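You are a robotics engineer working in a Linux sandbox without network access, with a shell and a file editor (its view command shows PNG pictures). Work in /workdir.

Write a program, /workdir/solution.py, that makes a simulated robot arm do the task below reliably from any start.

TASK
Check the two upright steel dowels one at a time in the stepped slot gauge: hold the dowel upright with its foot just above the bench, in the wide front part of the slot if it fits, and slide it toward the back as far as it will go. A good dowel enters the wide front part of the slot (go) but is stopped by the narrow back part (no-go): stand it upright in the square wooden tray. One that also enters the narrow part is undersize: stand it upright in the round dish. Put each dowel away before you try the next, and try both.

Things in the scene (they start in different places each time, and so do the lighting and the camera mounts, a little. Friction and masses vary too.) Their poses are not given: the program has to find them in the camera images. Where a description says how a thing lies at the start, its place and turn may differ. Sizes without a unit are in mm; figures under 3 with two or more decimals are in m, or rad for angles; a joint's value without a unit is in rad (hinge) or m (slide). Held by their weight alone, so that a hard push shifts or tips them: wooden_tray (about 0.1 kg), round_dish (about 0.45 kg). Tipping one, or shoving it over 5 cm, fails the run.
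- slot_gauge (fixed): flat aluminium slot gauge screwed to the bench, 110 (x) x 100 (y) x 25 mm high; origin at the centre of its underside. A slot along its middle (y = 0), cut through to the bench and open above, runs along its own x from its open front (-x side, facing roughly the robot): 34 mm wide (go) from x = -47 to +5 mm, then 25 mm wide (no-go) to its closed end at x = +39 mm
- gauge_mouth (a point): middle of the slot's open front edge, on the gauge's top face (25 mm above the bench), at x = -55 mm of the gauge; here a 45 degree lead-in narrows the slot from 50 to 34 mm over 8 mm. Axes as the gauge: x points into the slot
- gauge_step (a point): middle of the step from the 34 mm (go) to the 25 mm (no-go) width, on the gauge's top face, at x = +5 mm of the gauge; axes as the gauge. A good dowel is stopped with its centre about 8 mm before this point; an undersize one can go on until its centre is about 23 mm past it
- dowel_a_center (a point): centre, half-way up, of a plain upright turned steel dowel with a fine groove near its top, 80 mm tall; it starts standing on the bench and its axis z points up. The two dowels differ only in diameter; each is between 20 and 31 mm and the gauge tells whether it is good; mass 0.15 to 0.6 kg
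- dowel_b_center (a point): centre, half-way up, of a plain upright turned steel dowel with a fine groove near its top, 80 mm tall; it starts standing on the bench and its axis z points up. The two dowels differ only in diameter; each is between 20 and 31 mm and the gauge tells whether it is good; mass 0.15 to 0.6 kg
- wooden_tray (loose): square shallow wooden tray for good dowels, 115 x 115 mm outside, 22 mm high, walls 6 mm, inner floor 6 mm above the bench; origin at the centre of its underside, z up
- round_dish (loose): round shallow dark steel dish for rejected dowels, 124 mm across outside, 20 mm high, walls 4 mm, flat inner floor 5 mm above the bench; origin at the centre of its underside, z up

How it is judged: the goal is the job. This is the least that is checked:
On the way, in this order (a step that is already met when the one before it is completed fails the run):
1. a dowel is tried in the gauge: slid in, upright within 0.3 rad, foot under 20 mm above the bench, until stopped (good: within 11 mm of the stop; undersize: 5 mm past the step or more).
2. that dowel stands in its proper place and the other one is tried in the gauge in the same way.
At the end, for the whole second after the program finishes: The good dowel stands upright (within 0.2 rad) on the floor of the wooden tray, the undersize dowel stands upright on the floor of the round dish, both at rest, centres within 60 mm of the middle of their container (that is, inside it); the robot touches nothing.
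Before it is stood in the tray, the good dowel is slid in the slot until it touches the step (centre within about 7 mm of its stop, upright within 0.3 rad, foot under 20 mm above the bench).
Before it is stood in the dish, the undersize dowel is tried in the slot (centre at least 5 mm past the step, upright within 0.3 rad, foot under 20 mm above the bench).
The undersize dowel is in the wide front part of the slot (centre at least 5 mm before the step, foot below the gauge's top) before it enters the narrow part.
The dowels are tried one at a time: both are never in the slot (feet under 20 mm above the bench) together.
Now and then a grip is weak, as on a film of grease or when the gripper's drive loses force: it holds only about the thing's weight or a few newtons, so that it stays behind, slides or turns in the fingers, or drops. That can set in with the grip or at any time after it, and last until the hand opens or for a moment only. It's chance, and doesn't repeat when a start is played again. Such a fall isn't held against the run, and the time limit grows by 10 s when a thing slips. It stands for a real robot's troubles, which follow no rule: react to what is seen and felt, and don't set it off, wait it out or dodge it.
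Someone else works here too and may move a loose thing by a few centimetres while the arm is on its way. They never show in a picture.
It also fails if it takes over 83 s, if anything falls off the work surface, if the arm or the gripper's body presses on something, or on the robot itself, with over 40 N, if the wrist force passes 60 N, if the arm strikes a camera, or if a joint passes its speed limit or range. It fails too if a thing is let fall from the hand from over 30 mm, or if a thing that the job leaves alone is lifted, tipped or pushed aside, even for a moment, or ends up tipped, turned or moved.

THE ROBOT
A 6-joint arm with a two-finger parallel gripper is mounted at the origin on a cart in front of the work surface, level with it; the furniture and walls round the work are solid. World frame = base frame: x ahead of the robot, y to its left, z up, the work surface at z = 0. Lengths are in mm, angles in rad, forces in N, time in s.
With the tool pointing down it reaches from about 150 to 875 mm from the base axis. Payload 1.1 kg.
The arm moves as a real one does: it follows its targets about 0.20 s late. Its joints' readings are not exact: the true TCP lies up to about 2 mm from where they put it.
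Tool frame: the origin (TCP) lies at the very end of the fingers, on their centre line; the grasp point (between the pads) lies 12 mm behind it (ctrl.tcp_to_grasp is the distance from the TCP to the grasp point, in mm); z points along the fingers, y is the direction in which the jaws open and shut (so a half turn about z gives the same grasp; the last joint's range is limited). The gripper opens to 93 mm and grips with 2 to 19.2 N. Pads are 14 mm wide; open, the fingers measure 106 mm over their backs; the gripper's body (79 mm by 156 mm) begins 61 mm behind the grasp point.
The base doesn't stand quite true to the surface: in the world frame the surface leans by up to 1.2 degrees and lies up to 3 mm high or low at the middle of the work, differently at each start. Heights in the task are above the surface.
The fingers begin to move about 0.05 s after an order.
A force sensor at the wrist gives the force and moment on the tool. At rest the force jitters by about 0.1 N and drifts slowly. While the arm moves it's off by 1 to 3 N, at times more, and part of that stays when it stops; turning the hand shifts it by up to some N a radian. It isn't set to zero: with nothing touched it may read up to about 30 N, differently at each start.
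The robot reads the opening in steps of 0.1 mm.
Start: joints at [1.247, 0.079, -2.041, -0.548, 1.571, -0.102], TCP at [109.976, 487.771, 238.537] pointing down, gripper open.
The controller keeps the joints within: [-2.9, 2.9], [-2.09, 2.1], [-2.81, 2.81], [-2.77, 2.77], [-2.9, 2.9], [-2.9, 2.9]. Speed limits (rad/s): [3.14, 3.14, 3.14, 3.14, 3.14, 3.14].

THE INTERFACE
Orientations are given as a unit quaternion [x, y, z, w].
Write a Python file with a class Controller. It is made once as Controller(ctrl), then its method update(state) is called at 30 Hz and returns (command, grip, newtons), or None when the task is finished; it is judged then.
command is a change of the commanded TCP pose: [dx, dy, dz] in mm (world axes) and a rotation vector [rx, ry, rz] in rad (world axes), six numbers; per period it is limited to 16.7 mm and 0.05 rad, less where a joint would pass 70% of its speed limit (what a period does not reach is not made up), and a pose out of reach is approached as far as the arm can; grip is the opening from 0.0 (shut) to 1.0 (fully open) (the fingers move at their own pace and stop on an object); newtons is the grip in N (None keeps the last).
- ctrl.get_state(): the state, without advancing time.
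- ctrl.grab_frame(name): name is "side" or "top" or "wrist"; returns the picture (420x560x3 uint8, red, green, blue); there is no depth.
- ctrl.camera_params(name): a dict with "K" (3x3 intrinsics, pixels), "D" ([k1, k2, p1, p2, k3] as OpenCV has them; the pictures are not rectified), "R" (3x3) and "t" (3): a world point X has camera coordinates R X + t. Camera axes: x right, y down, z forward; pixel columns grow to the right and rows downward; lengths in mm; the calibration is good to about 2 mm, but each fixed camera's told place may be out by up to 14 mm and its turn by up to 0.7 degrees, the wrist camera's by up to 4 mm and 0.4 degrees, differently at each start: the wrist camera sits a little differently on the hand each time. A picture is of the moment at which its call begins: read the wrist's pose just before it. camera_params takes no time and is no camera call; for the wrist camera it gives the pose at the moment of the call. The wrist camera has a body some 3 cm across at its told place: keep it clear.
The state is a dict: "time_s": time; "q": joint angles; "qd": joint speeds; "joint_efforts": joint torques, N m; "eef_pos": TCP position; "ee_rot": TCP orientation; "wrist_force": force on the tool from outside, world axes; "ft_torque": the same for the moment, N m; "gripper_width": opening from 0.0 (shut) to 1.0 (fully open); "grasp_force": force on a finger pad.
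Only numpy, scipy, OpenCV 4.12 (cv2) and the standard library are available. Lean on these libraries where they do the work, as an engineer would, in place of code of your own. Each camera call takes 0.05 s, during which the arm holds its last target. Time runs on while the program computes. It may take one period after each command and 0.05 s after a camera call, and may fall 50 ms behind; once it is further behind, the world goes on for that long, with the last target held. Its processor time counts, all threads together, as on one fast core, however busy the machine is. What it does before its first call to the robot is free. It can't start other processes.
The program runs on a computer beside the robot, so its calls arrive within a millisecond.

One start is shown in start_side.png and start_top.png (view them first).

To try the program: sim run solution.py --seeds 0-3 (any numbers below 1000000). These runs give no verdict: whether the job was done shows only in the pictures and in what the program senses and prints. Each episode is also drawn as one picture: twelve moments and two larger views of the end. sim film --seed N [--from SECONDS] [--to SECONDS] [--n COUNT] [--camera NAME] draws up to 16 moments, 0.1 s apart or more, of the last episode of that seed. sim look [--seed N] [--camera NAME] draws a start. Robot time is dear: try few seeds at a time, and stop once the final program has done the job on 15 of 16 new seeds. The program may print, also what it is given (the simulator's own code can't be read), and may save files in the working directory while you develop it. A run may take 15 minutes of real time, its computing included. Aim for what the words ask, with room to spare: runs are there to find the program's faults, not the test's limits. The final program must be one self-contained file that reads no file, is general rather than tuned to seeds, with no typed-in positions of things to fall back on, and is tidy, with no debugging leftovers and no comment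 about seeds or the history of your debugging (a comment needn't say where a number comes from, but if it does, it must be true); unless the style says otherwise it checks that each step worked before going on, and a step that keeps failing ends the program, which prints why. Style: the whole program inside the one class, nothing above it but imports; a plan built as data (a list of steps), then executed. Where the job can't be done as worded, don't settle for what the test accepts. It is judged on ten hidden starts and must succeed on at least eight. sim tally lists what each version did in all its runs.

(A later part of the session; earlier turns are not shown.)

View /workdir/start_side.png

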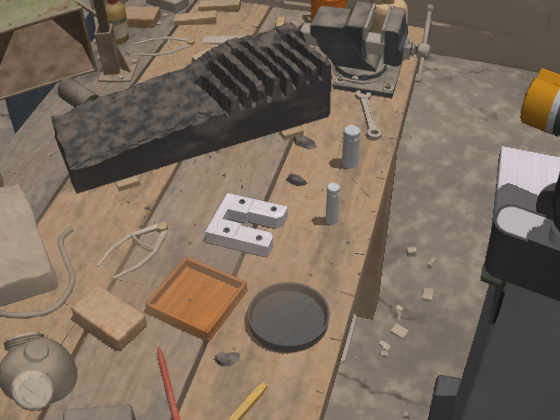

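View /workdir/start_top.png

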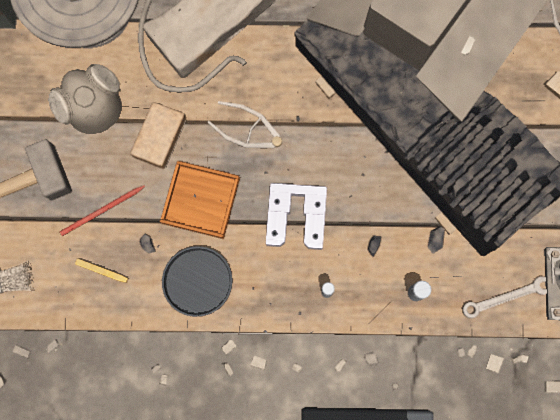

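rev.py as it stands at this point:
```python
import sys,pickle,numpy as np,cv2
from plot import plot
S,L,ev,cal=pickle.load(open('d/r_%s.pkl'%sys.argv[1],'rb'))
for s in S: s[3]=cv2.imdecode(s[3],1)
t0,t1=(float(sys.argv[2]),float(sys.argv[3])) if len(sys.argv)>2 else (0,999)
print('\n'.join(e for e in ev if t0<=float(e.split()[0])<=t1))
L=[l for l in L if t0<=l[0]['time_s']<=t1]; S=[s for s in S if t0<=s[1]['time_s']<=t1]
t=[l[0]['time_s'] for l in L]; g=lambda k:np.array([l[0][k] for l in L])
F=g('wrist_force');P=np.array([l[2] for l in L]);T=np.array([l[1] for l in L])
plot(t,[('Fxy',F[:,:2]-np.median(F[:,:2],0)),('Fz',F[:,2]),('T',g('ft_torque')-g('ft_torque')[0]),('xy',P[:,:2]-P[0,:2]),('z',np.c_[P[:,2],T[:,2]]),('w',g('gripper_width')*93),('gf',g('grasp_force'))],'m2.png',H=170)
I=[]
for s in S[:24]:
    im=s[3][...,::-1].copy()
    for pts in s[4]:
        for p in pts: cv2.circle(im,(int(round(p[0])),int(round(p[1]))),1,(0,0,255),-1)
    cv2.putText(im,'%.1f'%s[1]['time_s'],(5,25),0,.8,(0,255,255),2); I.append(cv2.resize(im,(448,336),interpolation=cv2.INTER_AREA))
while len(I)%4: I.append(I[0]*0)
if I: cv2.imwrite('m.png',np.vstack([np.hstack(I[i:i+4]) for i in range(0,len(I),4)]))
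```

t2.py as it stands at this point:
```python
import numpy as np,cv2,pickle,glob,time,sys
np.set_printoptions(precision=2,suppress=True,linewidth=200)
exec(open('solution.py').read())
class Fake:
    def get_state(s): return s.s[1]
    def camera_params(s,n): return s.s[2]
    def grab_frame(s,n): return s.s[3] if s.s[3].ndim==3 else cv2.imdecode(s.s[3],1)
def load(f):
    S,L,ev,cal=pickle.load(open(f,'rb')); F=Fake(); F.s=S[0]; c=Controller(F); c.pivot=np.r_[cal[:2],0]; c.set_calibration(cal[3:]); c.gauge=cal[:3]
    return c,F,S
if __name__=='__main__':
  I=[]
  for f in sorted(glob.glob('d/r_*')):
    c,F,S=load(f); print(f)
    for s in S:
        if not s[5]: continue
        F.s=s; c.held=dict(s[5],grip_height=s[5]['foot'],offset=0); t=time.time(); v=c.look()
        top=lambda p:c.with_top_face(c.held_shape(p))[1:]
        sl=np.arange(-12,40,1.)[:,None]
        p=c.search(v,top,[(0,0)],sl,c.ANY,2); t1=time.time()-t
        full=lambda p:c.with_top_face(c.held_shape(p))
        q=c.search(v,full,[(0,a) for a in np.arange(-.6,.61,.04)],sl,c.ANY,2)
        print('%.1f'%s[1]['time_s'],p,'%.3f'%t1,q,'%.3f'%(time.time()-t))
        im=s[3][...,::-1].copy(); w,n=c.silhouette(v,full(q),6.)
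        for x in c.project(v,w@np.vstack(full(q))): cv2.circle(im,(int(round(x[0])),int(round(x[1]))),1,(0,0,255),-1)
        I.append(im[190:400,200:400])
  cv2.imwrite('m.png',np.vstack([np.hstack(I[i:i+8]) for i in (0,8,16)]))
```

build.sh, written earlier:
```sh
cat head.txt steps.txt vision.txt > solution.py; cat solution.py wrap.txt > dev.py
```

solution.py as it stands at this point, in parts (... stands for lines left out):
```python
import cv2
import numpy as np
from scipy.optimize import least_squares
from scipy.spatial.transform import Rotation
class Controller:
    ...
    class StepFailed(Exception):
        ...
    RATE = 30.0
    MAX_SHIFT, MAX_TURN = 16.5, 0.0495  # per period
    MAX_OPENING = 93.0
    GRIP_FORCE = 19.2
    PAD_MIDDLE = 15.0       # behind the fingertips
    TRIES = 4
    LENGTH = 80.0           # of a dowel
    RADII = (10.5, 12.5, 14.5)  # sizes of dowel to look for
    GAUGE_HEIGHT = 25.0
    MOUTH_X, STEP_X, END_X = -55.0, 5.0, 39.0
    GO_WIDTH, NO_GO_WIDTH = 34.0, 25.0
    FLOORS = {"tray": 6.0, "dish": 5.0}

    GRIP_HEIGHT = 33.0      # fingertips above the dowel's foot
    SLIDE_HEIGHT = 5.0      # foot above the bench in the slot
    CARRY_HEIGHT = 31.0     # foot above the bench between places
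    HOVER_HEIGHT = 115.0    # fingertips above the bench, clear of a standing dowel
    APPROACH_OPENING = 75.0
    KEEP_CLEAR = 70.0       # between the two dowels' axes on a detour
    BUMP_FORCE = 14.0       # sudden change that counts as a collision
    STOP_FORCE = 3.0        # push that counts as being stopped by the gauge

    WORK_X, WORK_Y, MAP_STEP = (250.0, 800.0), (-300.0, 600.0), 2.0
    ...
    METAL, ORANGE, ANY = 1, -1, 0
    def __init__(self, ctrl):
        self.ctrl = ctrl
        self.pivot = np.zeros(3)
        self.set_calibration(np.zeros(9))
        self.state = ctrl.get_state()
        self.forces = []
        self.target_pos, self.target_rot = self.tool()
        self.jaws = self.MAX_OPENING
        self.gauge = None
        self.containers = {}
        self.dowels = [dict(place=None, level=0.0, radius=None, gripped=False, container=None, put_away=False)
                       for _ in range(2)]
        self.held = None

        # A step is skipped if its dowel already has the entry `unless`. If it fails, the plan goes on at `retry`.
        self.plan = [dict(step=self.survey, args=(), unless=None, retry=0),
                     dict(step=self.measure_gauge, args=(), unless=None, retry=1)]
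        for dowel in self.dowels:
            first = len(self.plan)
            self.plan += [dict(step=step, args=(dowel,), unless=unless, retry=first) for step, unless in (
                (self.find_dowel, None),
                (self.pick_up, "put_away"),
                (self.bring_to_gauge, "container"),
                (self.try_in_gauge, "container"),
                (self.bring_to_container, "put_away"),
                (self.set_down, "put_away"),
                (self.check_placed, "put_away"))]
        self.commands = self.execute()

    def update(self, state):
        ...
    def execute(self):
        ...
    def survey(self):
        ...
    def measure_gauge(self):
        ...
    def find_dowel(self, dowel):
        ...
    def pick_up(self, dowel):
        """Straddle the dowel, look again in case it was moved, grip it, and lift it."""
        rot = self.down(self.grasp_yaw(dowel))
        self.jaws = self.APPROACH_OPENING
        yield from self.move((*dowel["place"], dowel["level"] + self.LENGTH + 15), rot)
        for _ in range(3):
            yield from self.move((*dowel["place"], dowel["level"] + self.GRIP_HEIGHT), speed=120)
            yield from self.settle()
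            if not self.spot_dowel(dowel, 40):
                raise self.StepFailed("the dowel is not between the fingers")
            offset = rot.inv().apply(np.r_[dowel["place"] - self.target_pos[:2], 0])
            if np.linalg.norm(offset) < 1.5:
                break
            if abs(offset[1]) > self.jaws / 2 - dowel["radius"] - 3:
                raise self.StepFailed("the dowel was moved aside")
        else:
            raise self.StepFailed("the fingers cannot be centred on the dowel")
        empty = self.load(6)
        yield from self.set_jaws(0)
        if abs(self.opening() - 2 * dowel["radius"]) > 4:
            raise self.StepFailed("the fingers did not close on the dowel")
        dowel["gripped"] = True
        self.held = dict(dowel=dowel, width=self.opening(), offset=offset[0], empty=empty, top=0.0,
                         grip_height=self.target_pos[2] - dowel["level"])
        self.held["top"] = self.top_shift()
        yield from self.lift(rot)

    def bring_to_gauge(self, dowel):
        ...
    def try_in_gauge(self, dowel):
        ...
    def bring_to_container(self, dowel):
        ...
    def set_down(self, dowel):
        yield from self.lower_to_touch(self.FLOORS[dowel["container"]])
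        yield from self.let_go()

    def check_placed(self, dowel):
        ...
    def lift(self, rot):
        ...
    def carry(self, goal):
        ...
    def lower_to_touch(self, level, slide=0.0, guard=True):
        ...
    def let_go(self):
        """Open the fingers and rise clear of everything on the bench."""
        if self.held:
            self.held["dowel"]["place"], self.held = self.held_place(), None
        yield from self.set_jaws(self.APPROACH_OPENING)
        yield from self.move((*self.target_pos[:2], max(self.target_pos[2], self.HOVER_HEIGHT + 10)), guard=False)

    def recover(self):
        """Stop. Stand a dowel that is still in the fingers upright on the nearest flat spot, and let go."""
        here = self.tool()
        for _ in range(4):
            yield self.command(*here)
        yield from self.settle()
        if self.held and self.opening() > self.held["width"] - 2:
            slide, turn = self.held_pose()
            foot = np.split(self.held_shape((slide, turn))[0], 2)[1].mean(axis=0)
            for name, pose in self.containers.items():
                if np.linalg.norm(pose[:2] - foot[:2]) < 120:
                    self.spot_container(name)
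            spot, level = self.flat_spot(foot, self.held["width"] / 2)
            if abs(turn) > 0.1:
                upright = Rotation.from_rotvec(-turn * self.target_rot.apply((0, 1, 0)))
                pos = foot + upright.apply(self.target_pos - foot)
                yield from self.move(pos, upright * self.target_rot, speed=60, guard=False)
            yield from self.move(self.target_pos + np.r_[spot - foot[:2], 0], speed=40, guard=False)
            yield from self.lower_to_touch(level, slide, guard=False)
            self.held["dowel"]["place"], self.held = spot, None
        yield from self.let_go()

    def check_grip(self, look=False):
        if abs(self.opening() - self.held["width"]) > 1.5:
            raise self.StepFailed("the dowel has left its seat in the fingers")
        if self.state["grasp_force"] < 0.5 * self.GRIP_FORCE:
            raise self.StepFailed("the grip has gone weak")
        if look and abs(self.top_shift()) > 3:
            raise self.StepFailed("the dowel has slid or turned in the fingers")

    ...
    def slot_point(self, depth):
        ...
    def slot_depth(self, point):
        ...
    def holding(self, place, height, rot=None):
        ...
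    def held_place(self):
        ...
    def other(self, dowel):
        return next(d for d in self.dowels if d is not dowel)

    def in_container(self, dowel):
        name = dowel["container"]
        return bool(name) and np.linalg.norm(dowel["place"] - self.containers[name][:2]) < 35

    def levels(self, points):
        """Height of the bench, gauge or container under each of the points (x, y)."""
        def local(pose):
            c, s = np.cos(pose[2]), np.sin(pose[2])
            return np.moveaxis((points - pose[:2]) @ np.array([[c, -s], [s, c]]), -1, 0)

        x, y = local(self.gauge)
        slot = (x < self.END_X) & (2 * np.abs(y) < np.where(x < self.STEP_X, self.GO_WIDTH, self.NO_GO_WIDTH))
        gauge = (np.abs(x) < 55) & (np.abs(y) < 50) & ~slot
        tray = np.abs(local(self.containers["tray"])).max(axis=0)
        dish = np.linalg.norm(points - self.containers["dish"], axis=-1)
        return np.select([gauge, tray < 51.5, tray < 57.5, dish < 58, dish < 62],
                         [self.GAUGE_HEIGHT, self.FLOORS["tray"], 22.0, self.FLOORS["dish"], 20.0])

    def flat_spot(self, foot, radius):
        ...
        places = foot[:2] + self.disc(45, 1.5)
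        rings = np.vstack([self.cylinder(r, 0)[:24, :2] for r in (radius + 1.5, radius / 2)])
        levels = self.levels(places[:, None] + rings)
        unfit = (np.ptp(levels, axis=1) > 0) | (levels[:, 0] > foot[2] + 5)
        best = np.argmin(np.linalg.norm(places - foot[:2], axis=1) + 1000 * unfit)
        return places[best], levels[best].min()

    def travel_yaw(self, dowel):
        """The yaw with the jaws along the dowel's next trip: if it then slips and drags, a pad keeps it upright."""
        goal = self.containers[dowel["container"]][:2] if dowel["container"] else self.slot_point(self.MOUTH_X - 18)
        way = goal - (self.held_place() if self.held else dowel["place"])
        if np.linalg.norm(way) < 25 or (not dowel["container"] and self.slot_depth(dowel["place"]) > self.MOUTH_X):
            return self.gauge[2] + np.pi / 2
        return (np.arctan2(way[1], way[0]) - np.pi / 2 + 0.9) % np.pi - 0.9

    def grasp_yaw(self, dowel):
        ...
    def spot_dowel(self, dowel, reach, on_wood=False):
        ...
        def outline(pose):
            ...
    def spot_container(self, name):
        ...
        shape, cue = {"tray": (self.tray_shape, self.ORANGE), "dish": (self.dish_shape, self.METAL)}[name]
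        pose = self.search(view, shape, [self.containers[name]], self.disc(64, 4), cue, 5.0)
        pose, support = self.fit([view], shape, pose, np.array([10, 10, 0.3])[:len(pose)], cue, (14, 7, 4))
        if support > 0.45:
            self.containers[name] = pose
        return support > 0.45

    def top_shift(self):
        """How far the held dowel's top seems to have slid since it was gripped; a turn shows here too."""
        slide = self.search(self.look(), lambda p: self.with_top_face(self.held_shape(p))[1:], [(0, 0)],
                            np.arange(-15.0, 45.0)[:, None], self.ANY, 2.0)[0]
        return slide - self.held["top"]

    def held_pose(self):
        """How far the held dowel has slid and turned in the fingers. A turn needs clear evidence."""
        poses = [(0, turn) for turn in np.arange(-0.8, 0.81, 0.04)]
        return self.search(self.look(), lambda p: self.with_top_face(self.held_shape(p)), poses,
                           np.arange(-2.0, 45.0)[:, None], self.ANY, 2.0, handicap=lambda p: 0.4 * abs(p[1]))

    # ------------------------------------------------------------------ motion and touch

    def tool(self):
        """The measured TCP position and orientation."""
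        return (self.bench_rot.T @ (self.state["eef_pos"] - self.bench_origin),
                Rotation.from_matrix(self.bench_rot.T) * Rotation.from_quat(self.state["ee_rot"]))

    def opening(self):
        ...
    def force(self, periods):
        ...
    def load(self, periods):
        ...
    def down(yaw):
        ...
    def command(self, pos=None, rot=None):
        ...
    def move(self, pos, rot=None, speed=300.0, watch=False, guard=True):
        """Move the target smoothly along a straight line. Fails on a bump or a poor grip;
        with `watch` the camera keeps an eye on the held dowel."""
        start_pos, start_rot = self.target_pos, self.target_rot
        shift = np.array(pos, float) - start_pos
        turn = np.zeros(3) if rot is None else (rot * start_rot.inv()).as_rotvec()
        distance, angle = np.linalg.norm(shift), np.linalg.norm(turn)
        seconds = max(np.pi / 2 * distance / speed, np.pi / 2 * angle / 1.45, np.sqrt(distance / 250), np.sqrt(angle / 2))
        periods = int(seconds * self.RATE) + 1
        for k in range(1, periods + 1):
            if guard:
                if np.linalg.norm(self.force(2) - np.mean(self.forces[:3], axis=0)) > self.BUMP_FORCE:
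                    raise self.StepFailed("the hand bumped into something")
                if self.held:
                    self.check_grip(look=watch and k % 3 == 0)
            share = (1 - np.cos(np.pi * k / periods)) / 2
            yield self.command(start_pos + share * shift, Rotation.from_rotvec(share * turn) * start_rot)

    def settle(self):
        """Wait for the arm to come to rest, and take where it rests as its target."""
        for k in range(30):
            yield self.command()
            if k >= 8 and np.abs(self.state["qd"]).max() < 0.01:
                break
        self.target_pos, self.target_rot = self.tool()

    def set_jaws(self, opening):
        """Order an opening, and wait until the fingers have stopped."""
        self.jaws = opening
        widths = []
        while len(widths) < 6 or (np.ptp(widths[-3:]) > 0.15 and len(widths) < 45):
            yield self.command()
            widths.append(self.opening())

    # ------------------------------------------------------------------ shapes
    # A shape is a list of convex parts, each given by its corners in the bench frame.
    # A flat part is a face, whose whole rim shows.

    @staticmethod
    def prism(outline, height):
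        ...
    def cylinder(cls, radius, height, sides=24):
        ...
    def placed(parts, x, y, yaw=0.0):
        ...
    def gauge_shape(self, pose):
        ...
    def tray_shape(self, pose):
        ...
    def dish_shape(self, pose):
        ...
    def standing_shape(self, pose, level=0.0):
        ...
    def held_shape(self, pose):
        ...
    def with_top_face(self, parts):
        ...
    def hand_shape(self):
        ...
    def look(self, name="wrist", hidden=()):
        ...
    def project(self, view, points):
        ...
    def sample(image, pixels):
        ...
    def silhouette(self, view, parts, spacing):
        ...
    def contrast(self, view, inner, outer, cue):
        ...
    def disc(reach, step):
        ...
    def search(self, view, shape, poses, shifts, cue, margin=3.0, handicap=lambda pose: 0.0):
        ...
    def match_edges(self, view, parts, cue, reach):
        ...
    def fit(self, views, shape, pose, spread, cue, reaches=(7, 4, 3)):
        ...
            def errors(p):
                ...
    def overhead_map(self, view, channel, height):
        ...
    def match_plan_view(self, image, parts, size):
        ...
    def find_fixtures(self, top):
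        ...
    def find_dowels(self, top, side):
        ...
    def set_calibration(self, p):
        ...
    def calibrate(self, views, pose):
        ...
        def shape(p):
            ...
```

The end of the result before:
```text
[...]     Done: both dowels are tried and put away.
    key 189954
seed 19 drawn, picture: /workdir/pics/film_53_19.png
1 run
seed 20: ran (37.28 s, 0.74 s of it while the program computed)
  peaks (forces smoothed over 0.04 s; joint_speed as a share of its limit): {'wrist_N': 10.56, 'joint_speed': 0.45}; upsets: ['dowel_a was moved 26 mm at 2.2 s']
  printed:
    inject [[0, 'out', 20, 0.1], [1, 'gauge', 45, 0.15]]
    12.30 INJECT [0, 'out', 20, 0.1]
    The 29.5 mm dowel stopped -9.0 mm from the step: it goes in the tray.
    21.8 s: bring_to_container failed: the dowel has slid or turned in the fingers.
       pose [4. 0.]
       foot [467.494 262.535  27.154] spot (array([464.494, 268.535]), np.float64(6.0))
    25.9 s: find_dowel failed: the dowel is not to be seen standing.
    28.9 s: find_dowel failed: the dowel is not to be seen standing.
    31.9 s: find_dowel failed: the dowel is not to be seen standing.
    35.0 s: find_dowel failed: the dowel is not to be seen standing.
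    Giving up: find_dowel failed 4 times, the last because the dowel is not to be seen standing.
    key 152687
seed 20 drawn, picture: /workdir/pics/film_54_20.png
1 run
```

```bash
cd /workdir; python3 rev.py 152687 11 27 | tail -8; cp m2.png m3.png; python3 rev.py 152687 21.4 27 >/dev/null; cp m.png m4.png; python3 rev.py 134835 14 20; sim film --seed 20 --from 21.4 --to 24.5 --n 12 --camera side
```

View /workdir/m3.png

View /workdir/m4.png

View /workdir/m.png

```text
22.4 fit tray_shape [429.171 298.496   0.16 ] 0.72
24.7 fit outline [469.515 294.015  14.421] 0.33
24.7 fit <lambda> [469.919 294.004  14.421] 0.33
25.9 fit outline [468.525 290.21   14.421] 0.52
25.9 fit <lambda> [570.066 196.668  14.421] 0.37
14.0 fit outline [447.106 153.595  14.354] 1.00
14.1 fit outline [400.875 -75.447  10.5  ] 0.00
15.6 fit outline [447.017 154.582  14.354] 0.96
picture: /workdir/pics/part_1_20.png
```

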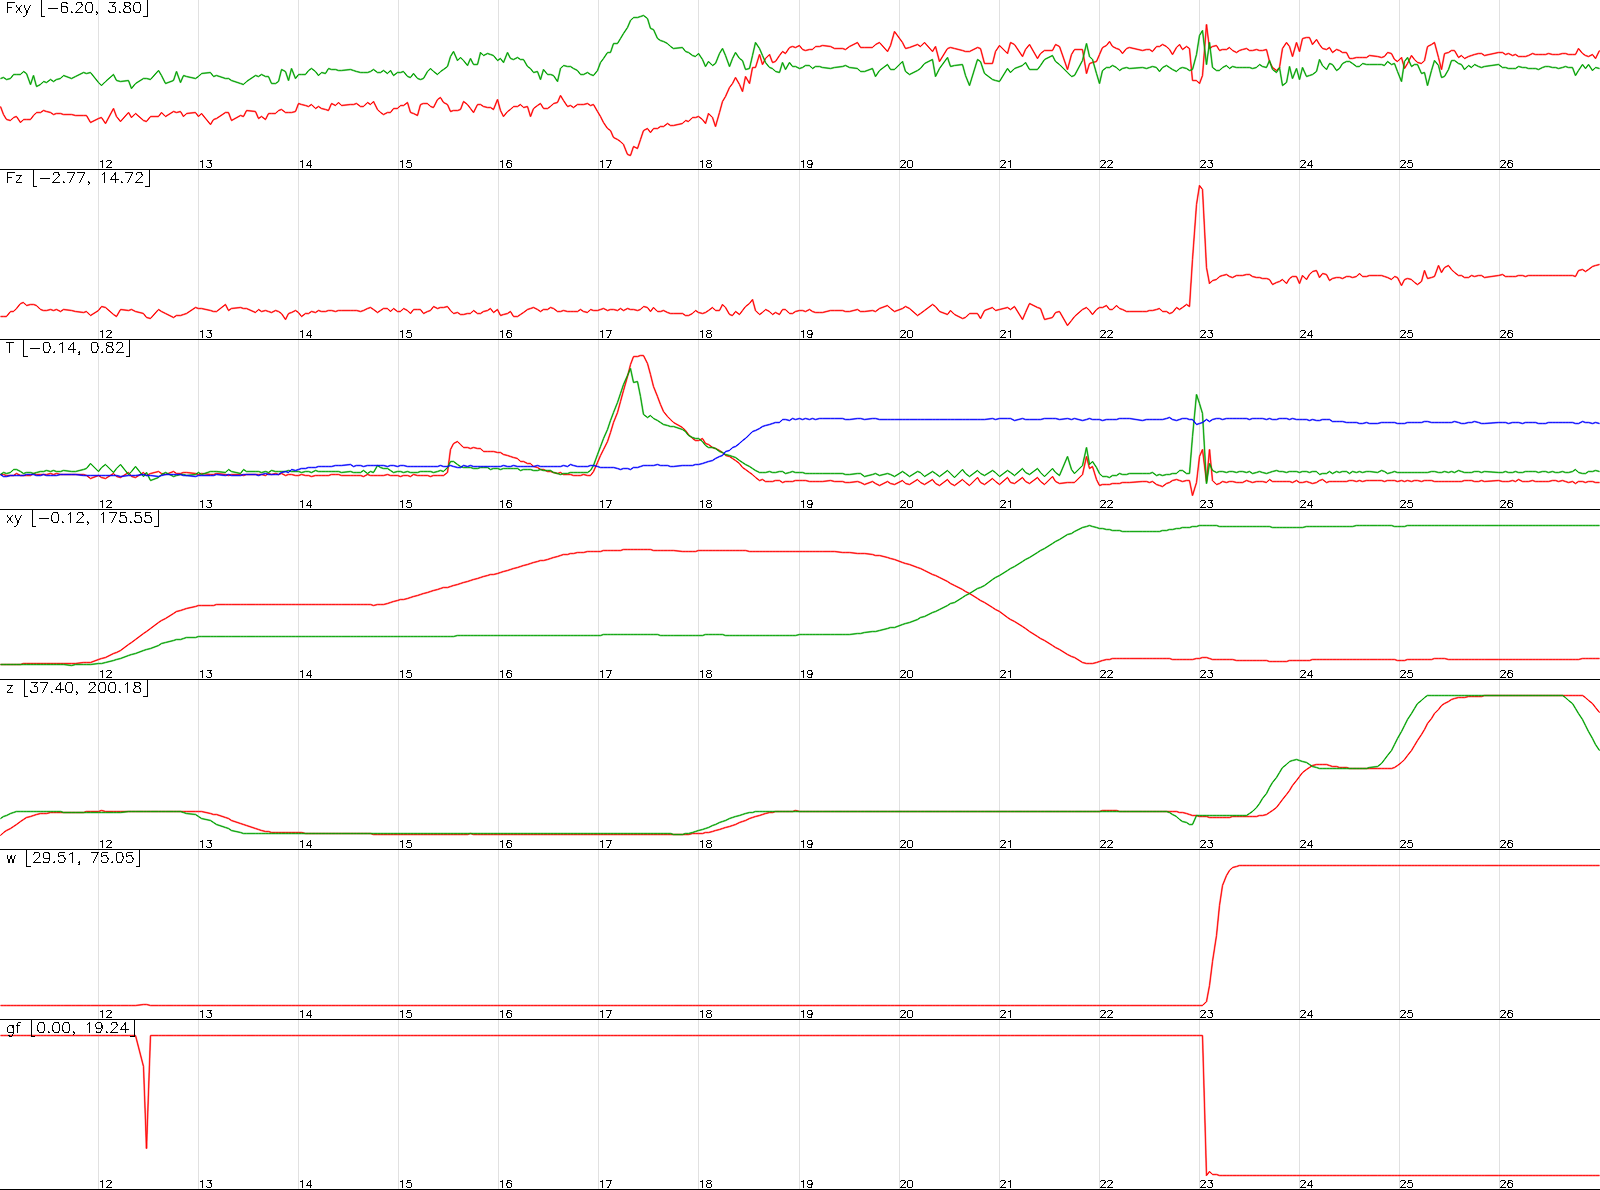

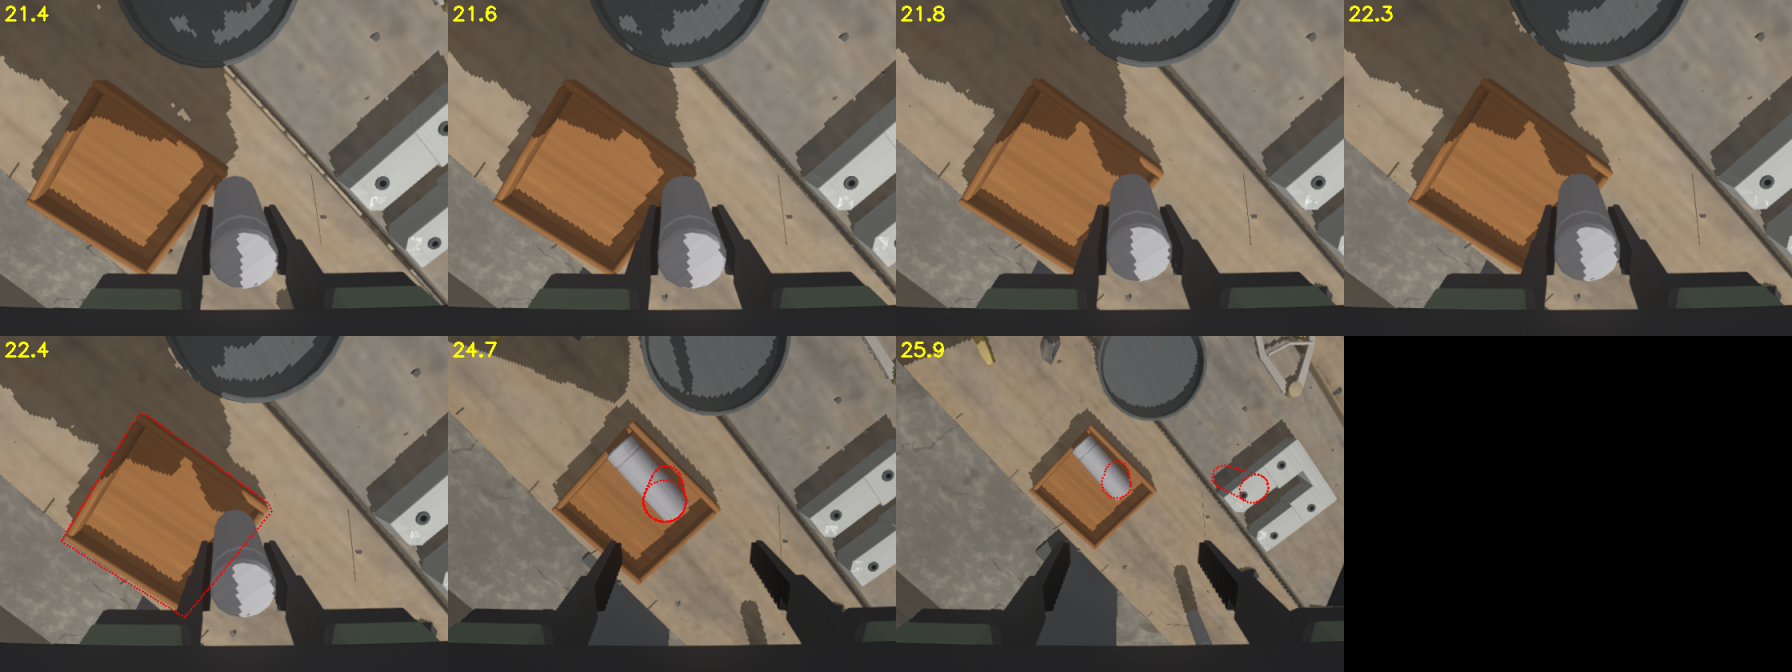

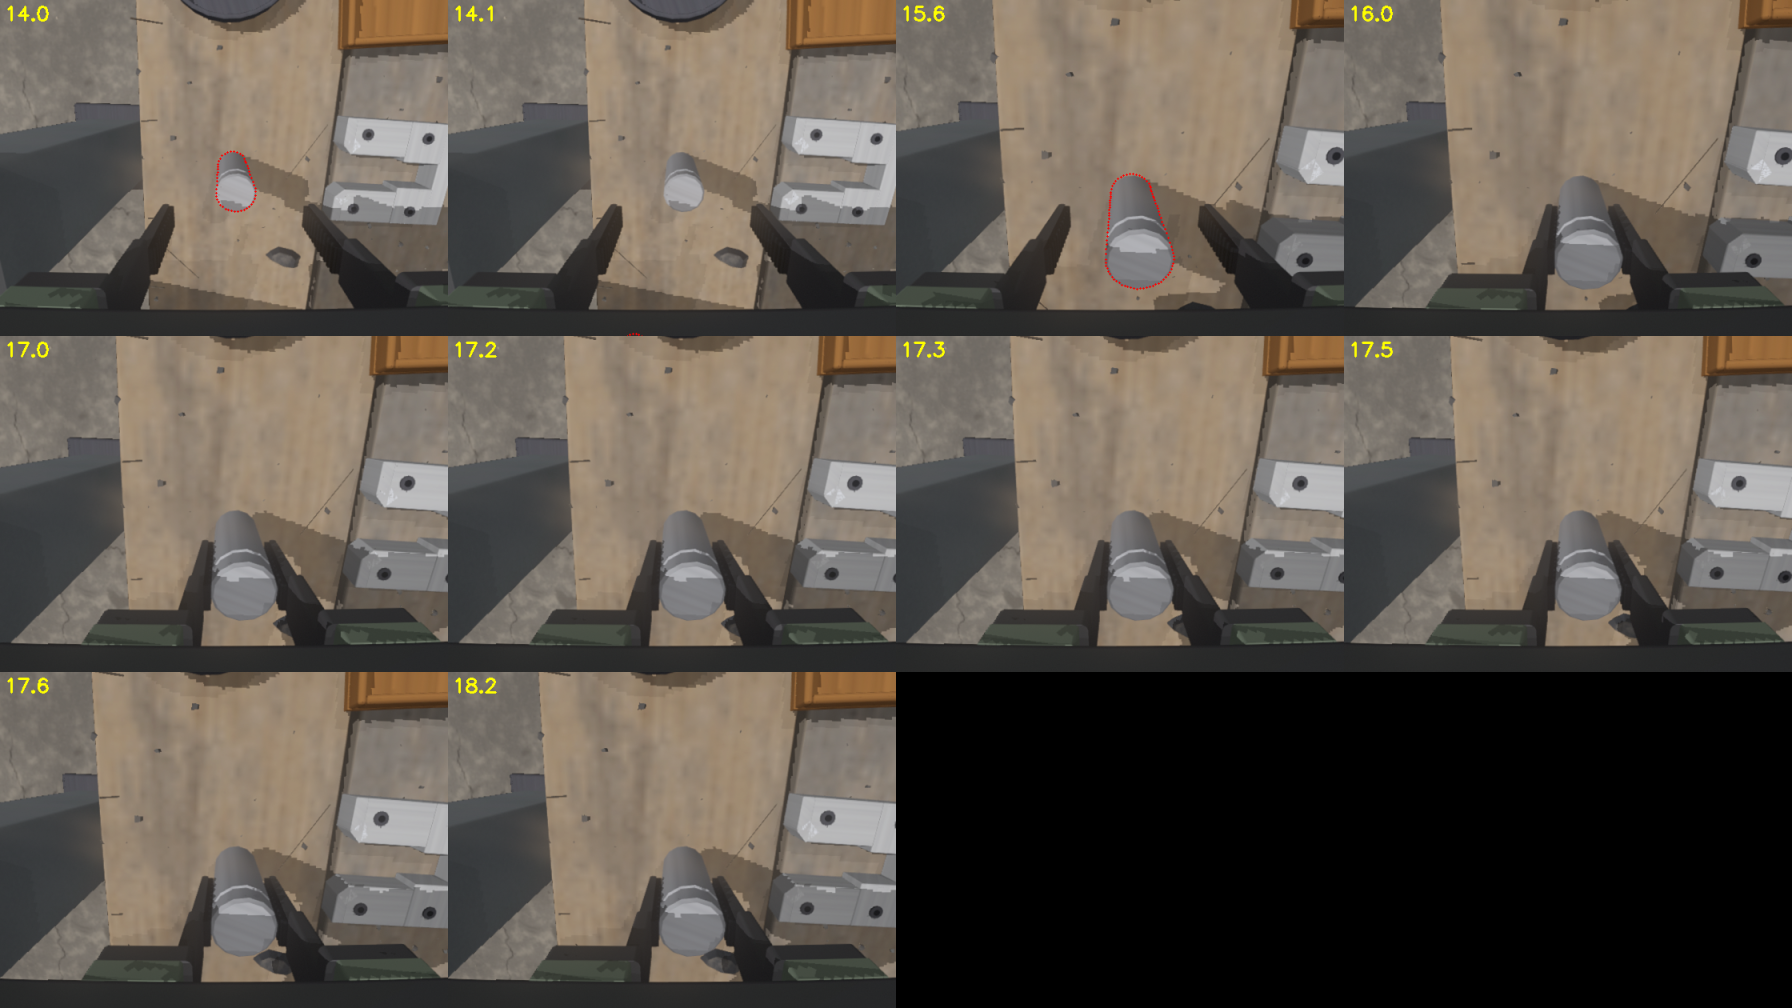

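```bash
cd /workdir; cat > t7.py <<'E'
from t2 import *
for f in sorted(glob.glob('d/r_*')):
    S,L,ev,cal=pickle.load(open(f,'rb')); c,F,S=load(f); A=[];B=[];C=[]
    for s in S:
        if not s[5]: continue
        F.s=s; c.held=dict(s[5],top=0); v=c.look(); sl=np.arange(-15.,45,.5)[:,None]
        top=lambda p:c.with_top_face(c.held_shape(p))[1:]
        A.append(c.search(v,top,[(0,0)],sl,0,2.)[0]); B.append(c.search(v,top,[(0,0)],sl,0,1.3)[0]); C.append(c.search(v,lambda p:c.with_top_face(c.held_shape(p)),[(0,0)],sl,0,1.3)[0])
    print(f,cal[3:]*[1,100,100,1,1,1,100,100,100])
    for X in (A,B,C): print('  ',''.join('%d '%round(x) for x in X))
    # slot moments
    P=np.array([l[2] for l in L]); T=np.array([l[0]['ft_torque'] for l in L]); w=np.array([l[0]['gripper_width']*93 for l in L])
    R=Rotation.from_euler('z',cal[2]); Q=R.inv().apply(P-np.r_[cal[:2],0]); M=R.inv().apply(T)
    ins=(np.abs(Q[:,1])<6)&(Q[:,0]>-66)&(Q[:,0]<35)&(P[:,2]<42)&(w<35); idx=np.where(ins)[0]
    for seg in np.split(idx,np.where(np.diff(idx)>5)[0]+1):
        if len(seg)<30: continue
        m=M[seg]-M[seg[0]]; k=np.abs(m[:,1]).argmax(); pre=Q[seg,0]<Q[seg[k],0]-4
        print('   slot w %.1f side before %.2f at stop %.2f/%.2f y %.2f..%.2f'%(w[seg[0]],np.abs(m[pre,0]).max(),m[k,0],m[k,1],Q[seg[0],1],Q[seg[k],1]))
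E
python3 t7.py
```

```text
d/r_134835.pkl [ 2.49  0.84 -0.61 -0.21  0.46 -1.09  0.06  0.06 -0.48]
   0 28 29 -1 2 2 2 2 2 2 -1 0 0 0 0 0 0 0 0 0 0 0 0 0 0 -1 -1 -1 -1 -1 -1 -1 0 -1 0 0 -1 -1 -1 -1 -1 -1 -1 0 0 0 0 0 0 0 0 0 -1 0 0 0 0 0 0 0 0 0 0 0 0 0 0 0 0 0 0 0 0 0 0 0 0 0 0 0 -1 0 0 0 0 -1 -1 -1 -1 0 0 0 0 0 0 0 -1 -1 -1 -1 0 
   0 29 30 0 2 2 2 2 3 3 0 0 0 0 0 0 0 0 0 0 0 0 0 0 0 0 0 0 0 0 0 0 0 0 0 0 0 0 0 0 0 0 0 0 0 0 0 0 0 0 0 0 0 0 0 0 0 0 0 0 0 0 0 0 0 0 0 0 0 0 0 0 0 0 0 0 0 0 0 0 0 0 0 0 0 0 0 0 0 0 0 0 0 0 0 0 0 0 0 0 0 
   0 29 30 0 3 3 3 2 3 3 0 0 0 0 0 0 0 0 0 0 0 0 0 0 0 0 0 0 0 0 0 0 0 0 0 0 0 0 0 0 0 0 0 0 0 0 0 0 0 0 0 0 0 0 0 0 0 0 0 0 0 0 0 0 0 0 0 0 0 0 0 0 0 0 0 0 0 0 0 0 -1 0 -2 0 0 0 0 0 0 0 0 0 0 0 0 0 0 0 0 0 0 
   slot w 29.5 side before 0.02 at stop 0.50/0.94 y -0.79..0.08
   slot w 20.5 side before 0.01 at stop -0.01/0.84 y -0.78..-0.67
d/r_147855.pkl [ 1.37 -0.91 -1.45 -0.29  1.86 -0.41 -0.24  0.25 -0.84]
   -2 -2 -2 -2 -2 -2 -2 -2 -2 -2 0 -1 -1 -1 -1 -1 -1 -1 -1 -1 0 -1 -2 -2 -1 -2 -1 0 -2 0 0 -2 -2 -2 -2 0 0 0 0 -2 0 0 0 0 0 0 0 0 0 0 0 0 0 0 0 0 0 0 0 0 0 0 0 0 0 0 0 0 0 0 0 0 0 0 0 0 0 0 0 0 0 0 0 0 0 0 0 0 
   -1 -1 -1 -1 -1 -1 -1 -1 -1 -1 0 -1 -1 -1 -1 -1 -1 -1 -1 -1 -1 -1 -1 -1 -1 -1 -1 0 -1 -1 0 -1 -1 -1 -1 0 -1 -1 -2 -2 0 0 0 0 0 0 0 0 0 0 0 0 0 0 0 0 0 0 0 0 0 0 0 0 0 0 0 0 0 0 0 0 0 0 0 0 0 0 0 0 0 0 0 0 0 0 0 0 
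   -1 -1 -1 -1 -1 -1 -1 -1 -1 -1 0 -1 -1 -1 -1 -1 -1 0 -1 0 0 -1 -1 -1 -1 -1 0 0 0 0 0 -1 -1 -1 -1 0 0 0 0 -2 0 0 0 0 0 0 0 0 0 0 0 0 0 0 0 0 0 0 0 0 0 0 0 0 0 0 0 0 0 0 0 0 0 0 0 0 0 0 0 0 0 0 0 0 0 0 0 0 
   slot w 20.5 side before 0.19 at stop -0.02/0.87 y -0.07..0.11
   slot w 29.5 side before 0.01 at stop 0.48/0.92 y -0.63..0.26
d/r_152687.pkl [ 3.78 -1.14 -0.46 -0.12  0.76 -1.64 -0.15  0.01 -0.73]
   -1 0 -1 0 0 -1 0 0 0 0 0 0 0 0 1 0 0 0 0 0 2 0 0 0 0 0 0 0 0 0 0 0 0 4 4 4 
   0 0 0 0 0 0 0 0 0 0 0 0 0 0 1 0 0 0 0 0 1 0 0 0 0 0 0 0 0 0 0 0 0 5 5 5 
   0 0 0 0 0 0 0 0 0 0 0 0 0 0 0 0 1 1 1 1 0 0 0 0 0 0 0 0 0 0 0 0 0 4 4 4 
   slot w 29.5 side before 0.23 at stop 0.77/0.70 y -1.45..0.02
d/r_163863.pkl [-0.65 -0.72 -0.34  0.23  1.08  0.42 -0.12  0.06 -0.32]
   1 1 -1 1 1 1 1 1 1 1 1 1 0 -1 0 0 0 0 0 0 0 0 0 0 1 1 1 1 1 2 2 2 2 2 2 2 2 2 2 2 2 2 2 2 2 2 2 2 2 2 0 0 2 2 2 2 2 2 2 2 2 2 2 2 2 2 2 2 2 2 2 2 0 0 2 2 2 2 2 2 2 2 2 2 2 2 2 2 2 
   0 0 0 0 0 0 0 0 0 0 0 0 0 0 0 0 0 0 0 0 0 0 0 0 0 0 0 0 0 2 1 2 2 2 2 2 2 2 2 2 2 2 1 2 2 2 2 2 2 2 2 2 2 2 2 2 2 2 2 2 2 2 2 2 2 2 2 2 2 2 2 2 1 1 2 2 2 2 2 2 2 2 2 2 2 2 2 2 2 
   0 0 0 0 0 0 0 0 0 0 0 0 0 0 0 0 0 0 0 0 0 0 0 0 0 0 0 0 0 1 1 1 2 1 1 2 1 1 1 1 2 1 1 1 2 2 2 2 2 1 1 1 2 1 2 1 2 1 2 1 1 1 2 2 2 2 1 1 2 2 2 2 1 0 1 0 0 2 2 1 2 2 1 2 1 2 1 1 1 
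   slot w 29.5 side before 0.01 at stop 0.10/0.82 y -0.46..0.04
   slot w 20.5 side before 0.01 at stop -0.03/0.90 y 1.70..1.27
d/r_189805.pkl [ 2.61 -0.45  0.05  0.25  1.13 -1.07 -0.1   0.11 -0.89]
   -1 0 0 0 0 0 -1 -1 0 0 0 0 0 0 -1 -1 -1 -1 -1 -1 -1 -1 -1 -1 -1 -1 -1 -1 -1 -1 -1 -1 -1 -1 0 0 0 0 0 0 0 0 -1 -1 -1 -1 -1 -1 -1 -1 -1 -1 -1 -1 -1 -1 0 0 -1 -1 -1 0 -1 -1 -1 0 0 0 -1 -1 -1 0 0 1 1 1 0 0 
   0 0 0 0 0 0 0 0 0 0 0 0 0 0 0 -1 -1 -1 -1 -1 -1 -1 -1 0 0 0 0 0 0 0 0 0 0 0 0 0 0 0 0 0 0 0 0 0 0 0 0 0 0 0 0 0 0 0 0 0 0 0 0 0 0 0 0 0 0 0 0 0 0 0 0 0 0 0 0 0 0 0 
   0 0 0 0 0 0 0 0 0 0 0 0 0 0 0 -1 0 -1 -1 -1 0 0 -1 0 0 0 0 0 0 0 0 0 0 0 0 0 0 0 0 0 0 0 0 0 0 0 0 0 0 0 0 0 0 0 0 0 0 0 0 0 0 0 0 0 0 0 0 0 0 -1 0 0 0 0 0 0 0 0 
   slot w 29.5 side before 0.02 at stop 0.24/0.98 y 0.07..-0.24
   slot w 20.5 side before 0.02 at stop -0.01/0.95 y 1.44..0.92
d/r_189954.pkl [ 1.34  0.7  -0.8  -2.16  1.06 -0.49  0.07  0.01 -0.28]
   -1 -1 -1 -1 0 -1 0 0 0 -1 0 -1 -1 -1 -1 -1 -1 -1 -1 -1 -1 -1 -1 -1 -1 -1 -1 -1 -1 -1 9 8 8 0 0 0 0 0 0 0 0 0 0 0 0 0 0 0 0 0 0 0 0 0 0 0 0 0 0 0 0 0 0 0 0 0 1 1 0 0 0 0 0 0 0 0 0 0 0 0 0 0 18 29 29 -1 -1 -1 -1 -1 -1 -1 0 0 0 
   0 0 0 0 0 0 0 0 0 0 0 0 0 -1 -1 -1 -1 -1 0 0 0 0 0 0 0 0 0 0 0 0 9 8 8 0 0 0 0 0 0 0 0 0 0 0 0 0 0 0 0 0 0 0 0 0 0 0 0 0 0 0 0 0 0 0 0 0 0 0 0 0 0 0 0 0 0 0 0 0 0 0 0 0 18 30 30 0 0 0 0 0 0 0 0 0 0 
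   0 0 0 0 0 0 0 0 0 0 0 0 0 0 0 -1 0 0 0 0 0 0 0 0 0 0 0 0 0 0 9 8 8 0 0 0 0 0 0 0 0 0 0 0 0 0 0 0 0 0 0 0 0 0 0 0 0 0 0 0 0 0 0 0 0 0 0 0 0 0 0 0 0 0 0 0 0 0 0 0 0 0 18 30 30 0 0 0 0 0 0 0 0 0 0 
   slot w 29.5 side before 0.01 at stop 0.28/0.97 y -0.51..-0.14
   slot w 20.5 side before 0.01 at stop -0.03/0.91 y 0.75..0.29
```

```bash
cd /workdir; cat > t8.py <<'E'
from t2 import *
for f in sorted(glob.glob('d/r_*')):
    S,L,ev,cal=pickle.load(open(f,'rb')); c,F,S=load(f); print(f)
    for s in S:
        if not s[5]: continue
        F.s=s; c.state=s[1]; c.held=dict(s[5],top=0); p=c.tool()[0]
        if not(p[2]<41 and -80<c.slot_depth(p)<-62 and np.abs(s[1]['qd']).max()<.02 and np.linalg.norm(p[:2]-c.slot_point(c.slot_depth(p)))<4): continue
        v=c.look(); o=c.held['offset']
        def sh(q):
            c.held['offset']=q[0]; return c.held_shape((q[1],0))
        a,sa=c.fit([v],sh,(o,0),np.array([3,4.]),1,(6,4,3,3))
        v=c.look(hidden=sh(a)); R=Rotation.from_euler('z',cal[2])
        g,sg=c.fit([v],c.gauge_shape,cal[:3],np.array([3,3,.003]),1,(6,4,3))
        gz,sg=c.fit([v],lambda q:[x+(0,0,q[3]) for x in c.gauge_shape(q[:3])],np.r_[cal[:3],0],np.array([3,3,.003,4]),1,(6,4,3))
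        print('  w %.1f offset %.2f  free fit'%(c.held['width'],o),a,'%.2f'%sa,'gauge shift',R.inv().apply(np.r_[g[:2]-cal[:2],0])[:2],'with z',R.inv().apply(np.r_[gz[:2]-cal[:2],gz[3]]),'%.2f'%sg)
E
python3 t8.py
```

```text
d/r_134835.pkl
  w 29.5 offset 0.96  free fit [-0.03  1.18] 0.95 gauge shift [-0.17  0.2 ] with z [-0.28  0.22  0.13] 0.99
  w 20.5 offset 0.67  free fit [-0.75  1.8 ] 1.00 gauge shift [-0.12  0.19] with z [-0.02  0.17 -0.13] 1.00
d/r_147855.pkl
  w 20.5 offset 0.66  free fit [-0.8   1.32] 0.69 gauge shift [-0.1   0.18] with z [-0.11  0.18  0.01] 0.98
  w 29.5 offset 0.47  free fit [-1.22  2.28] 1.00 gauge shift [-0.09  0.21] with z [-0.05  0.2  -0.05] 0.98
d/r_152687.pkl
  w 29.5 offset 1.47  free fit [-1.    3.27] 0.93 gauge shift [-0.1   0.41] with z [-0.03  0.39 -0.09] 1.00
d/r_163863.pkl
  w 29.5 offset 0.34  free fit [-0.82  1.51] 1.00 gauge shift [-0.17 -0.08] with z [-0.   -0.11 -0.2 ] 0.99
  w 20.5 offset -1.05  free fit [-1.43  1.53] 1.00 gauge shift [-0.18 -0.06] with z [ 0.07 -0.11 -0.31] 0.99
d/r_189805.pkl
  w 29.5 offset 0.65  free fit [-0.84  1.41] 1.00 gauge shift [-0.34  0.04] with z [-0.14 -0.   -0.24] 0.99
  w 20.5 offset -0.84  free fit [-1.48  0.5 ] 0.98 gauge shift [-0.32  0.01] with z [-0.14 -0.03 -0.23] 1.00
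d/r_189954.pkl
  w 29.5 offset 0.75  free fit [-1.13  2.12] 1.00 gauge shift [-0.26 -0.27] with z [-0.35 -0.25  0.11] 0.98
  w 20.5 offset -0.20  free fit [-1.72  2.26] 0.96 gauge shift [-0.31 -0.27] with z [-0.35 -0.26  0.05] 0.98
```

```bash
cd /workdir; python3 - <<'E'
s=open('steps.txt').read()
s=s.replace('''        self.held["top"] = self.top_shift()
''','''        self.measure_grip()
''')
s=s.replace('''        yield from self.lower_to_touch(self.FLOORS[dowel["container"]])
        yield from self.let_go()
''','''        floor = self.FLOORS[dowel["container"]]
        yield from self.lower_to_touch(floor)
        if self.target_pos[2] - self.held["grip_height"] > floor + 7:
            raise self.StepFailed("the dowel met something above the floor")
        dowel["place"] = self.held_place()
        yield from self.let_go()
''')
s=s.replace('''        if self.held:
            self.held["dowel"]["place"], self.held = self.held_place(), None
''','''        self.held = None
''')
a=s.index('        if self.held and self.opening() > self.held["width"] - 2:');b=s.index("    def check_grip")
s=s[:a]+'''        if self.held:
            self.held["dowel"]["place"] = self.held_place()
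            for margin in (8, 14, 20):
                if self.opening() < self.held["width"] - 2 or (yield from self.stand_nearby(margin)):
                    break
        yield from self.let_go()

    def stand_nearby(self, margin):
        """Right the dowel and lower it on a flat spot. Returns whether its foot has reached that spot."""
        slide, turn, foot = self.held_pose()
        for name, pose in self.containers.items():
            if np.linalg.norm(pose[:2] - foot[:2]) < 120:
                self.spot_container(name)
        spot, level = self.flat_spot(foot, margin)
        if abs(turn) > 0.1:
            upright = Rotation.from_rotvec(-turn * self.target_rot.apply((0, 1, 0)))
            pos = foot + upright.apply(self.target_pos - foot)
            yield from self.move(pos, upright * self.target_rot, speed=60, guard=False)
        if np.linalg.norm(spot - foot[:2]) > 1:
            yield from self.move(self.target_pos + np.r_[spot - foot[:2], 2], speed=50, guard=False)
            yield from self.settle()
        yield from self.lower_to_touch(level, slide, guard=False)
        yield from self.settle()
        self.held["dowel"]["place"] = spot
        return self.held_pose()[2][2] < level + 10

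'''+s[b:]
a=s.index('    def levels');b=s.index("    def travel_yaw")
s=s[:a]+'''    def levels(self, points, margin=0.0):
        """Height of the bench, gauge or container under each of the points (x, y),
        with the containers' walls taken to be thicker by `margin` on each side."""
        def local(pose):
            c, s = np.cos(pose[2]), np.sin(pose[2])
            return np.moveaxis((points - pose[:2]) @ np.array([[c, -s], [s, c]]), -1, 0)

        x, y = local(self.gauge)
        slot = (x < self.END_X) & (2 * np.abs(y) < np.where(x < self.STEP_X, self.GO_WIDTH, self.NO_GO_WIDTH))
        gauge = (np.abs(x) < 55) & (np.abs(y) < 50) & ~slot
        tray = np.abs(local(self.containers["tray"])).max(axis=0)
        dish = np.linalg.norm(points - self.containers["dish"], axis=-1)
        return np.select([gauge, tray < 51.5 - margin, dish < 58 - margin, tray < 57.5 + margin, dish < 62 + margin],
                         [self.GAUGE_HEIGHT, self.FLOORS["tray"], self.FLOORS["dish"], 22.0, 20.0])

    def flat_spot(self, foot, margin):
        """The place nearest the held dowel's foot where it can stand on one level, `margin` clear of
        the containers' walls, and which it can reach without climbing. Returns it and its level."""
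        radius = self.held["width"] / 2
        shifts = self.disc(54, 1.5)
        places = foot[:2] + shifts
        rings = np.vstack([self.cylinder(r, 0)[:24, :2] for r in (radius + 1, radius / 2)])
        under = self.levels(places[:, None] + rings, margin)
        on_the_way = self.levels(foot[:2] + shifts[:, None] * np.linspace(0.3, 1, 12)[:, None])
        unfit = ((np.ptp(under, axis=1) > 0) | (under[:, 0] != on_the_way[:, -1]) | (on_the_way.max(axis=1) > foot[2] + 5)
                 | (np.linalg.norm(places - self.other(self.held["dowel"])["place"], axis=1) < 45))
        best = np.argmin(np.linalg.norm(shifts, axis=1) + 1000 * unfit)
        return places[best], on_the_way[best, -1]

'''+s[b:]
a=s.index('    def top_shift');b=s.index("    # ------------------------------------------------------------------ motion")
s=s[:a]+'''    def measure_grip(self):
        """Note where the dowel sits across the pads, and where its top shows, just after gripping it."""
        def shape(pose):
            return [part + self.tool()[1].apply((pose[0], 0, 0)) for part in self.held_shape((pose[1], 0))]

        pose, support = self.fit([self.look()], shape, (0, 0), np.array([3, 4]), self.METAL, (6, 4, 3))
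        if support > 0.65:
            self.held["offset"] += pose[0]
        self.held["top"] = self.top_shift()

    def top_shift(self):
        """How far the held dowel's top seems to have slid since it was gripped; a turn shows here too."""
        slide = self.search(self.look(), lambda p: self.with_top_face(self.held_shape(p))[1:], [(0, 0)],
                            np.arange(-15, 45, 0.5)[:, None], self.ANY, 1.3)[0]
        return slide - self.held["top"]

    def held_pose(self):
        """How far the held dowel has slid and turned, and where its foot is. A turn needs clear evidence."""
        poses = [(0, turn) for turn in np.arange(-0.8, 0.81, 0.04)]
        slide, turn = self.search(self.look(), lambda p: self.with_top_face(self.held_shape(p)), poses,
                                  np.arange(-2.0, 45.0)[:, None], self.ANY, 2.0, handicap=lambda p: 0.4 * abs(p[1]))
        slide -= self.held["top"]
        return slide, turn, np.split(self.held_shape((slide, turn))[0], 2)[1].mean(axis=0)

'''+s[b:]
s=s.replace("abs(self.top_shift()) > 3:","abs(self.top_shift()) > 3.5:")
open('steps.txt','w').write(s)
s=open('head.txt').read()
s=s.replace("CARRY_HEIGHT = 31.0","CARRY_HEIGHT = 32.0")
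open('head.txt','w').write(s)
E
sh build.sh; rm -f d/r_*
echo '[[[0,"wall",75,0.17],[1,"gauge",45,0.17]]]' > inject.json; sim run dev.py --seeds 20-21
echo '[[[0,"wall",85,99],[1,"wall",70,99]]]' > inject.json; sim run dev.py --seeds 22; rm inject.json; python3 t7.py | grep -v '^   -\?[0-9]'
```

```text
seed 20: ran (65.28 s, 1.07 s of it while the program computed)
  peaks (forces smoothed over 0.04 s; joint_speed as a share of its limit): {'wrist_N': 6.07, 'joint_speed': 0.62}; upsets: ['dowel_a was moved 26 mm at 2.2 s']
  printed:
    inject [[0, 'wall', 75, 0.17], [1, 'gauge', 45, 0.17]]
    The 29.5 mm dowel stopped -8.8 mm from the step: it goes in the tray.
    21.71 INJECT [0, 'wall', 75, 0.17]
    22.0 s: bring_to_container failed: the dowel has slid or turned in the fingers.
       pose (np.float64(13.0), np.float64(-0.03999999999999937), array([457.389, 270.795,  20.567]))
       foot [457.389 270.795  20.567] spot (array([457.389, 275.295]), np.float64(6.0))
       pose (np.float64(13.0), np.float64(-0.0799999999999994), array([455.968, 273.206,   5.696]))
    The 20.5 mm dowel stopped +23.1 mm from the step: it goes in the dish.
    51.39 INJECT [1, 'gauge', 45, 0.17]
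    51.6 s: bring_to_container failed: the dowel has slid or turned in the fingers.
       pose (np.float64(29.0), np.float64(6.661338147750939e-16), array([617.614, 206.199,   3.893]))
       foot [617.614 206.199   3.893] spot (array([617.614, 206.199]), np.float64(0.0))
       pose (np.float64(27.0), np.float64(6.661338147750939e-16), array([617.822, 205.74 ,   3.474]))
    Done: both dowels are tried and put away.
    key 152687
seed 21: ran (64.32 s, 1.02 s of it while the program computed)
  peaks (forces smoothed over 0.04 s; joint_speed as a share of its limit): {'wrist_N': 6.39, 'joint_speed': 0.47}
  printed:
    inject [[0, 'wall', 75, 0.17], [1, 'gauge', 45, 0.17]]
    The 29.5 mm dowel stopped -8.9 mm from the step: it goes in the tray.
    25.34 INJECT [0, 'wall', 75, 0.17]
    25.7 s: bring_to_container failed: the dowel has slid or turned in the fingers.
       pose (np.float64(9.0), np.float64(-0.03999999999999937), array([573.126, 353.357,  22.757]))
       foot [573.126 353.357  22.757] spot (array([573.126, 360.857]), np.float64(6.0))
       pose (np.float64(10.0), np.float64(-0.03999999999999937), array([573.942, 360.967,   3.54 ]))
    The 20.5 mm dowel stopped +23.6 mm from the step: it goes in the dish.
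    50.06 INJECT [1, 'gauge', 45, 0.17]
    50.4 s: bring_to_container failed: the dowel has slid or turned in the fingers.
       pose (np.float64(28.0), np.float64(-0.03999999999999937), array([538.169, 253.975,   5.133]))
       foot [538.169 253.975   5.133] spot (array([538.169, 253.975]), np.float64(0.0))
       pose (np.float64(24.0), np.float64(-0.03999999999999937), array([539.734, 254.07 ,  -1.152]))
    Done: both dowels are tried and put away.
    key 159469
seed 20 drawn, picture: /workdir/pics/film_56_20.png
seed 21 drawn, picture: /workdir/pics/film_56_21.png
2 run
seed 22: ran (61.27 s, 0.8 s of it while the program computed)
  peaks (forces smoothed over 0.04 s; joint_speed as a share of its limit): {'wrist_N': 6.38, 'joint_speed': 0.45}
  printed:
    inject [[0, 'wall', 85, 99], [1, 'wall', 70, 99]]
    The 29.5 mm dowel stopped -8.8 mm from the step: it goes in the tray.
    25.49 INJECT [0, 'wall', 85, 99]
    25.9 s: bring_to_container failed: the dowel has slid or turned in the fingers.
       pose (np.float64(31.0), np.float64(6.661338147750939e-16), array([587.208, 318.937,   1.793]))
       foot [587.208 318.937   1.793] spot (array([587.208, 326.437]), np.float64(6.0))
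       pose (np.float64(36.0), np.float64(6.661338147750939e-16), array([587.803, 325.892,  -0.818]))
    The 20.5 mm dowel stopped +23.2 mm from the step: it goes in the dish.
    48.81 INJECT [1, 'wall', 70, 99]
    49.0 s: bring_to_container failed: the dowel has slid or turned in the fingers.
       pose (np.float64(27.0), np.float64(6.661338147750939e-16), array([493.782, 289.574,   5.559]))
       foot [493.782 289.574   5.559] spot (array([489.282, 297.074]), np.float64(5.0))
       pose (np.float64(30.0), np.float64(6.661338147750939e-16), array([489.344, 296.227,   3.454]))
    Done: both dowels are tried and put away.
    key 167480
seed 22 drawn, picture: /workdir/pics/film_57_22.png
1 run
d/r_152687.pkl [ 3.78 -1.13 -0.44 -0.09  0.76 -1.64 -0.15  0.   -0.73]
   slot w 29.5 side before 0.01 at stop 0.18/0.96 y 0.35..0.72
   slot w 20.5 side before 0.05 at stop 0.01/0.79 y 1.30..0.90
d/r_159469.pkl [ 2.08 -1.17  0.2   0.1  -0.76 -1.04 -0.    0.15 -0.64]
   slot w 29.5 side before 0.02 at stop -0.64/0.93 y 2.23..0.76
   slot w 20.5 side before 0.01 at stop -0.03/0.89 y 2.72..2.40
d/r_167480.pkl [-1.06 -0.28  0.01  0.34  0.99  0.6  -0.1   0.06 -0.71]
   slot w 29.5 side before 0.01 at stop -0.43/1.03 y 2.36..0.82
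   slot w 20.5 side before 0.01 at stop 0.00/1.02 y 2.17..1.73
```

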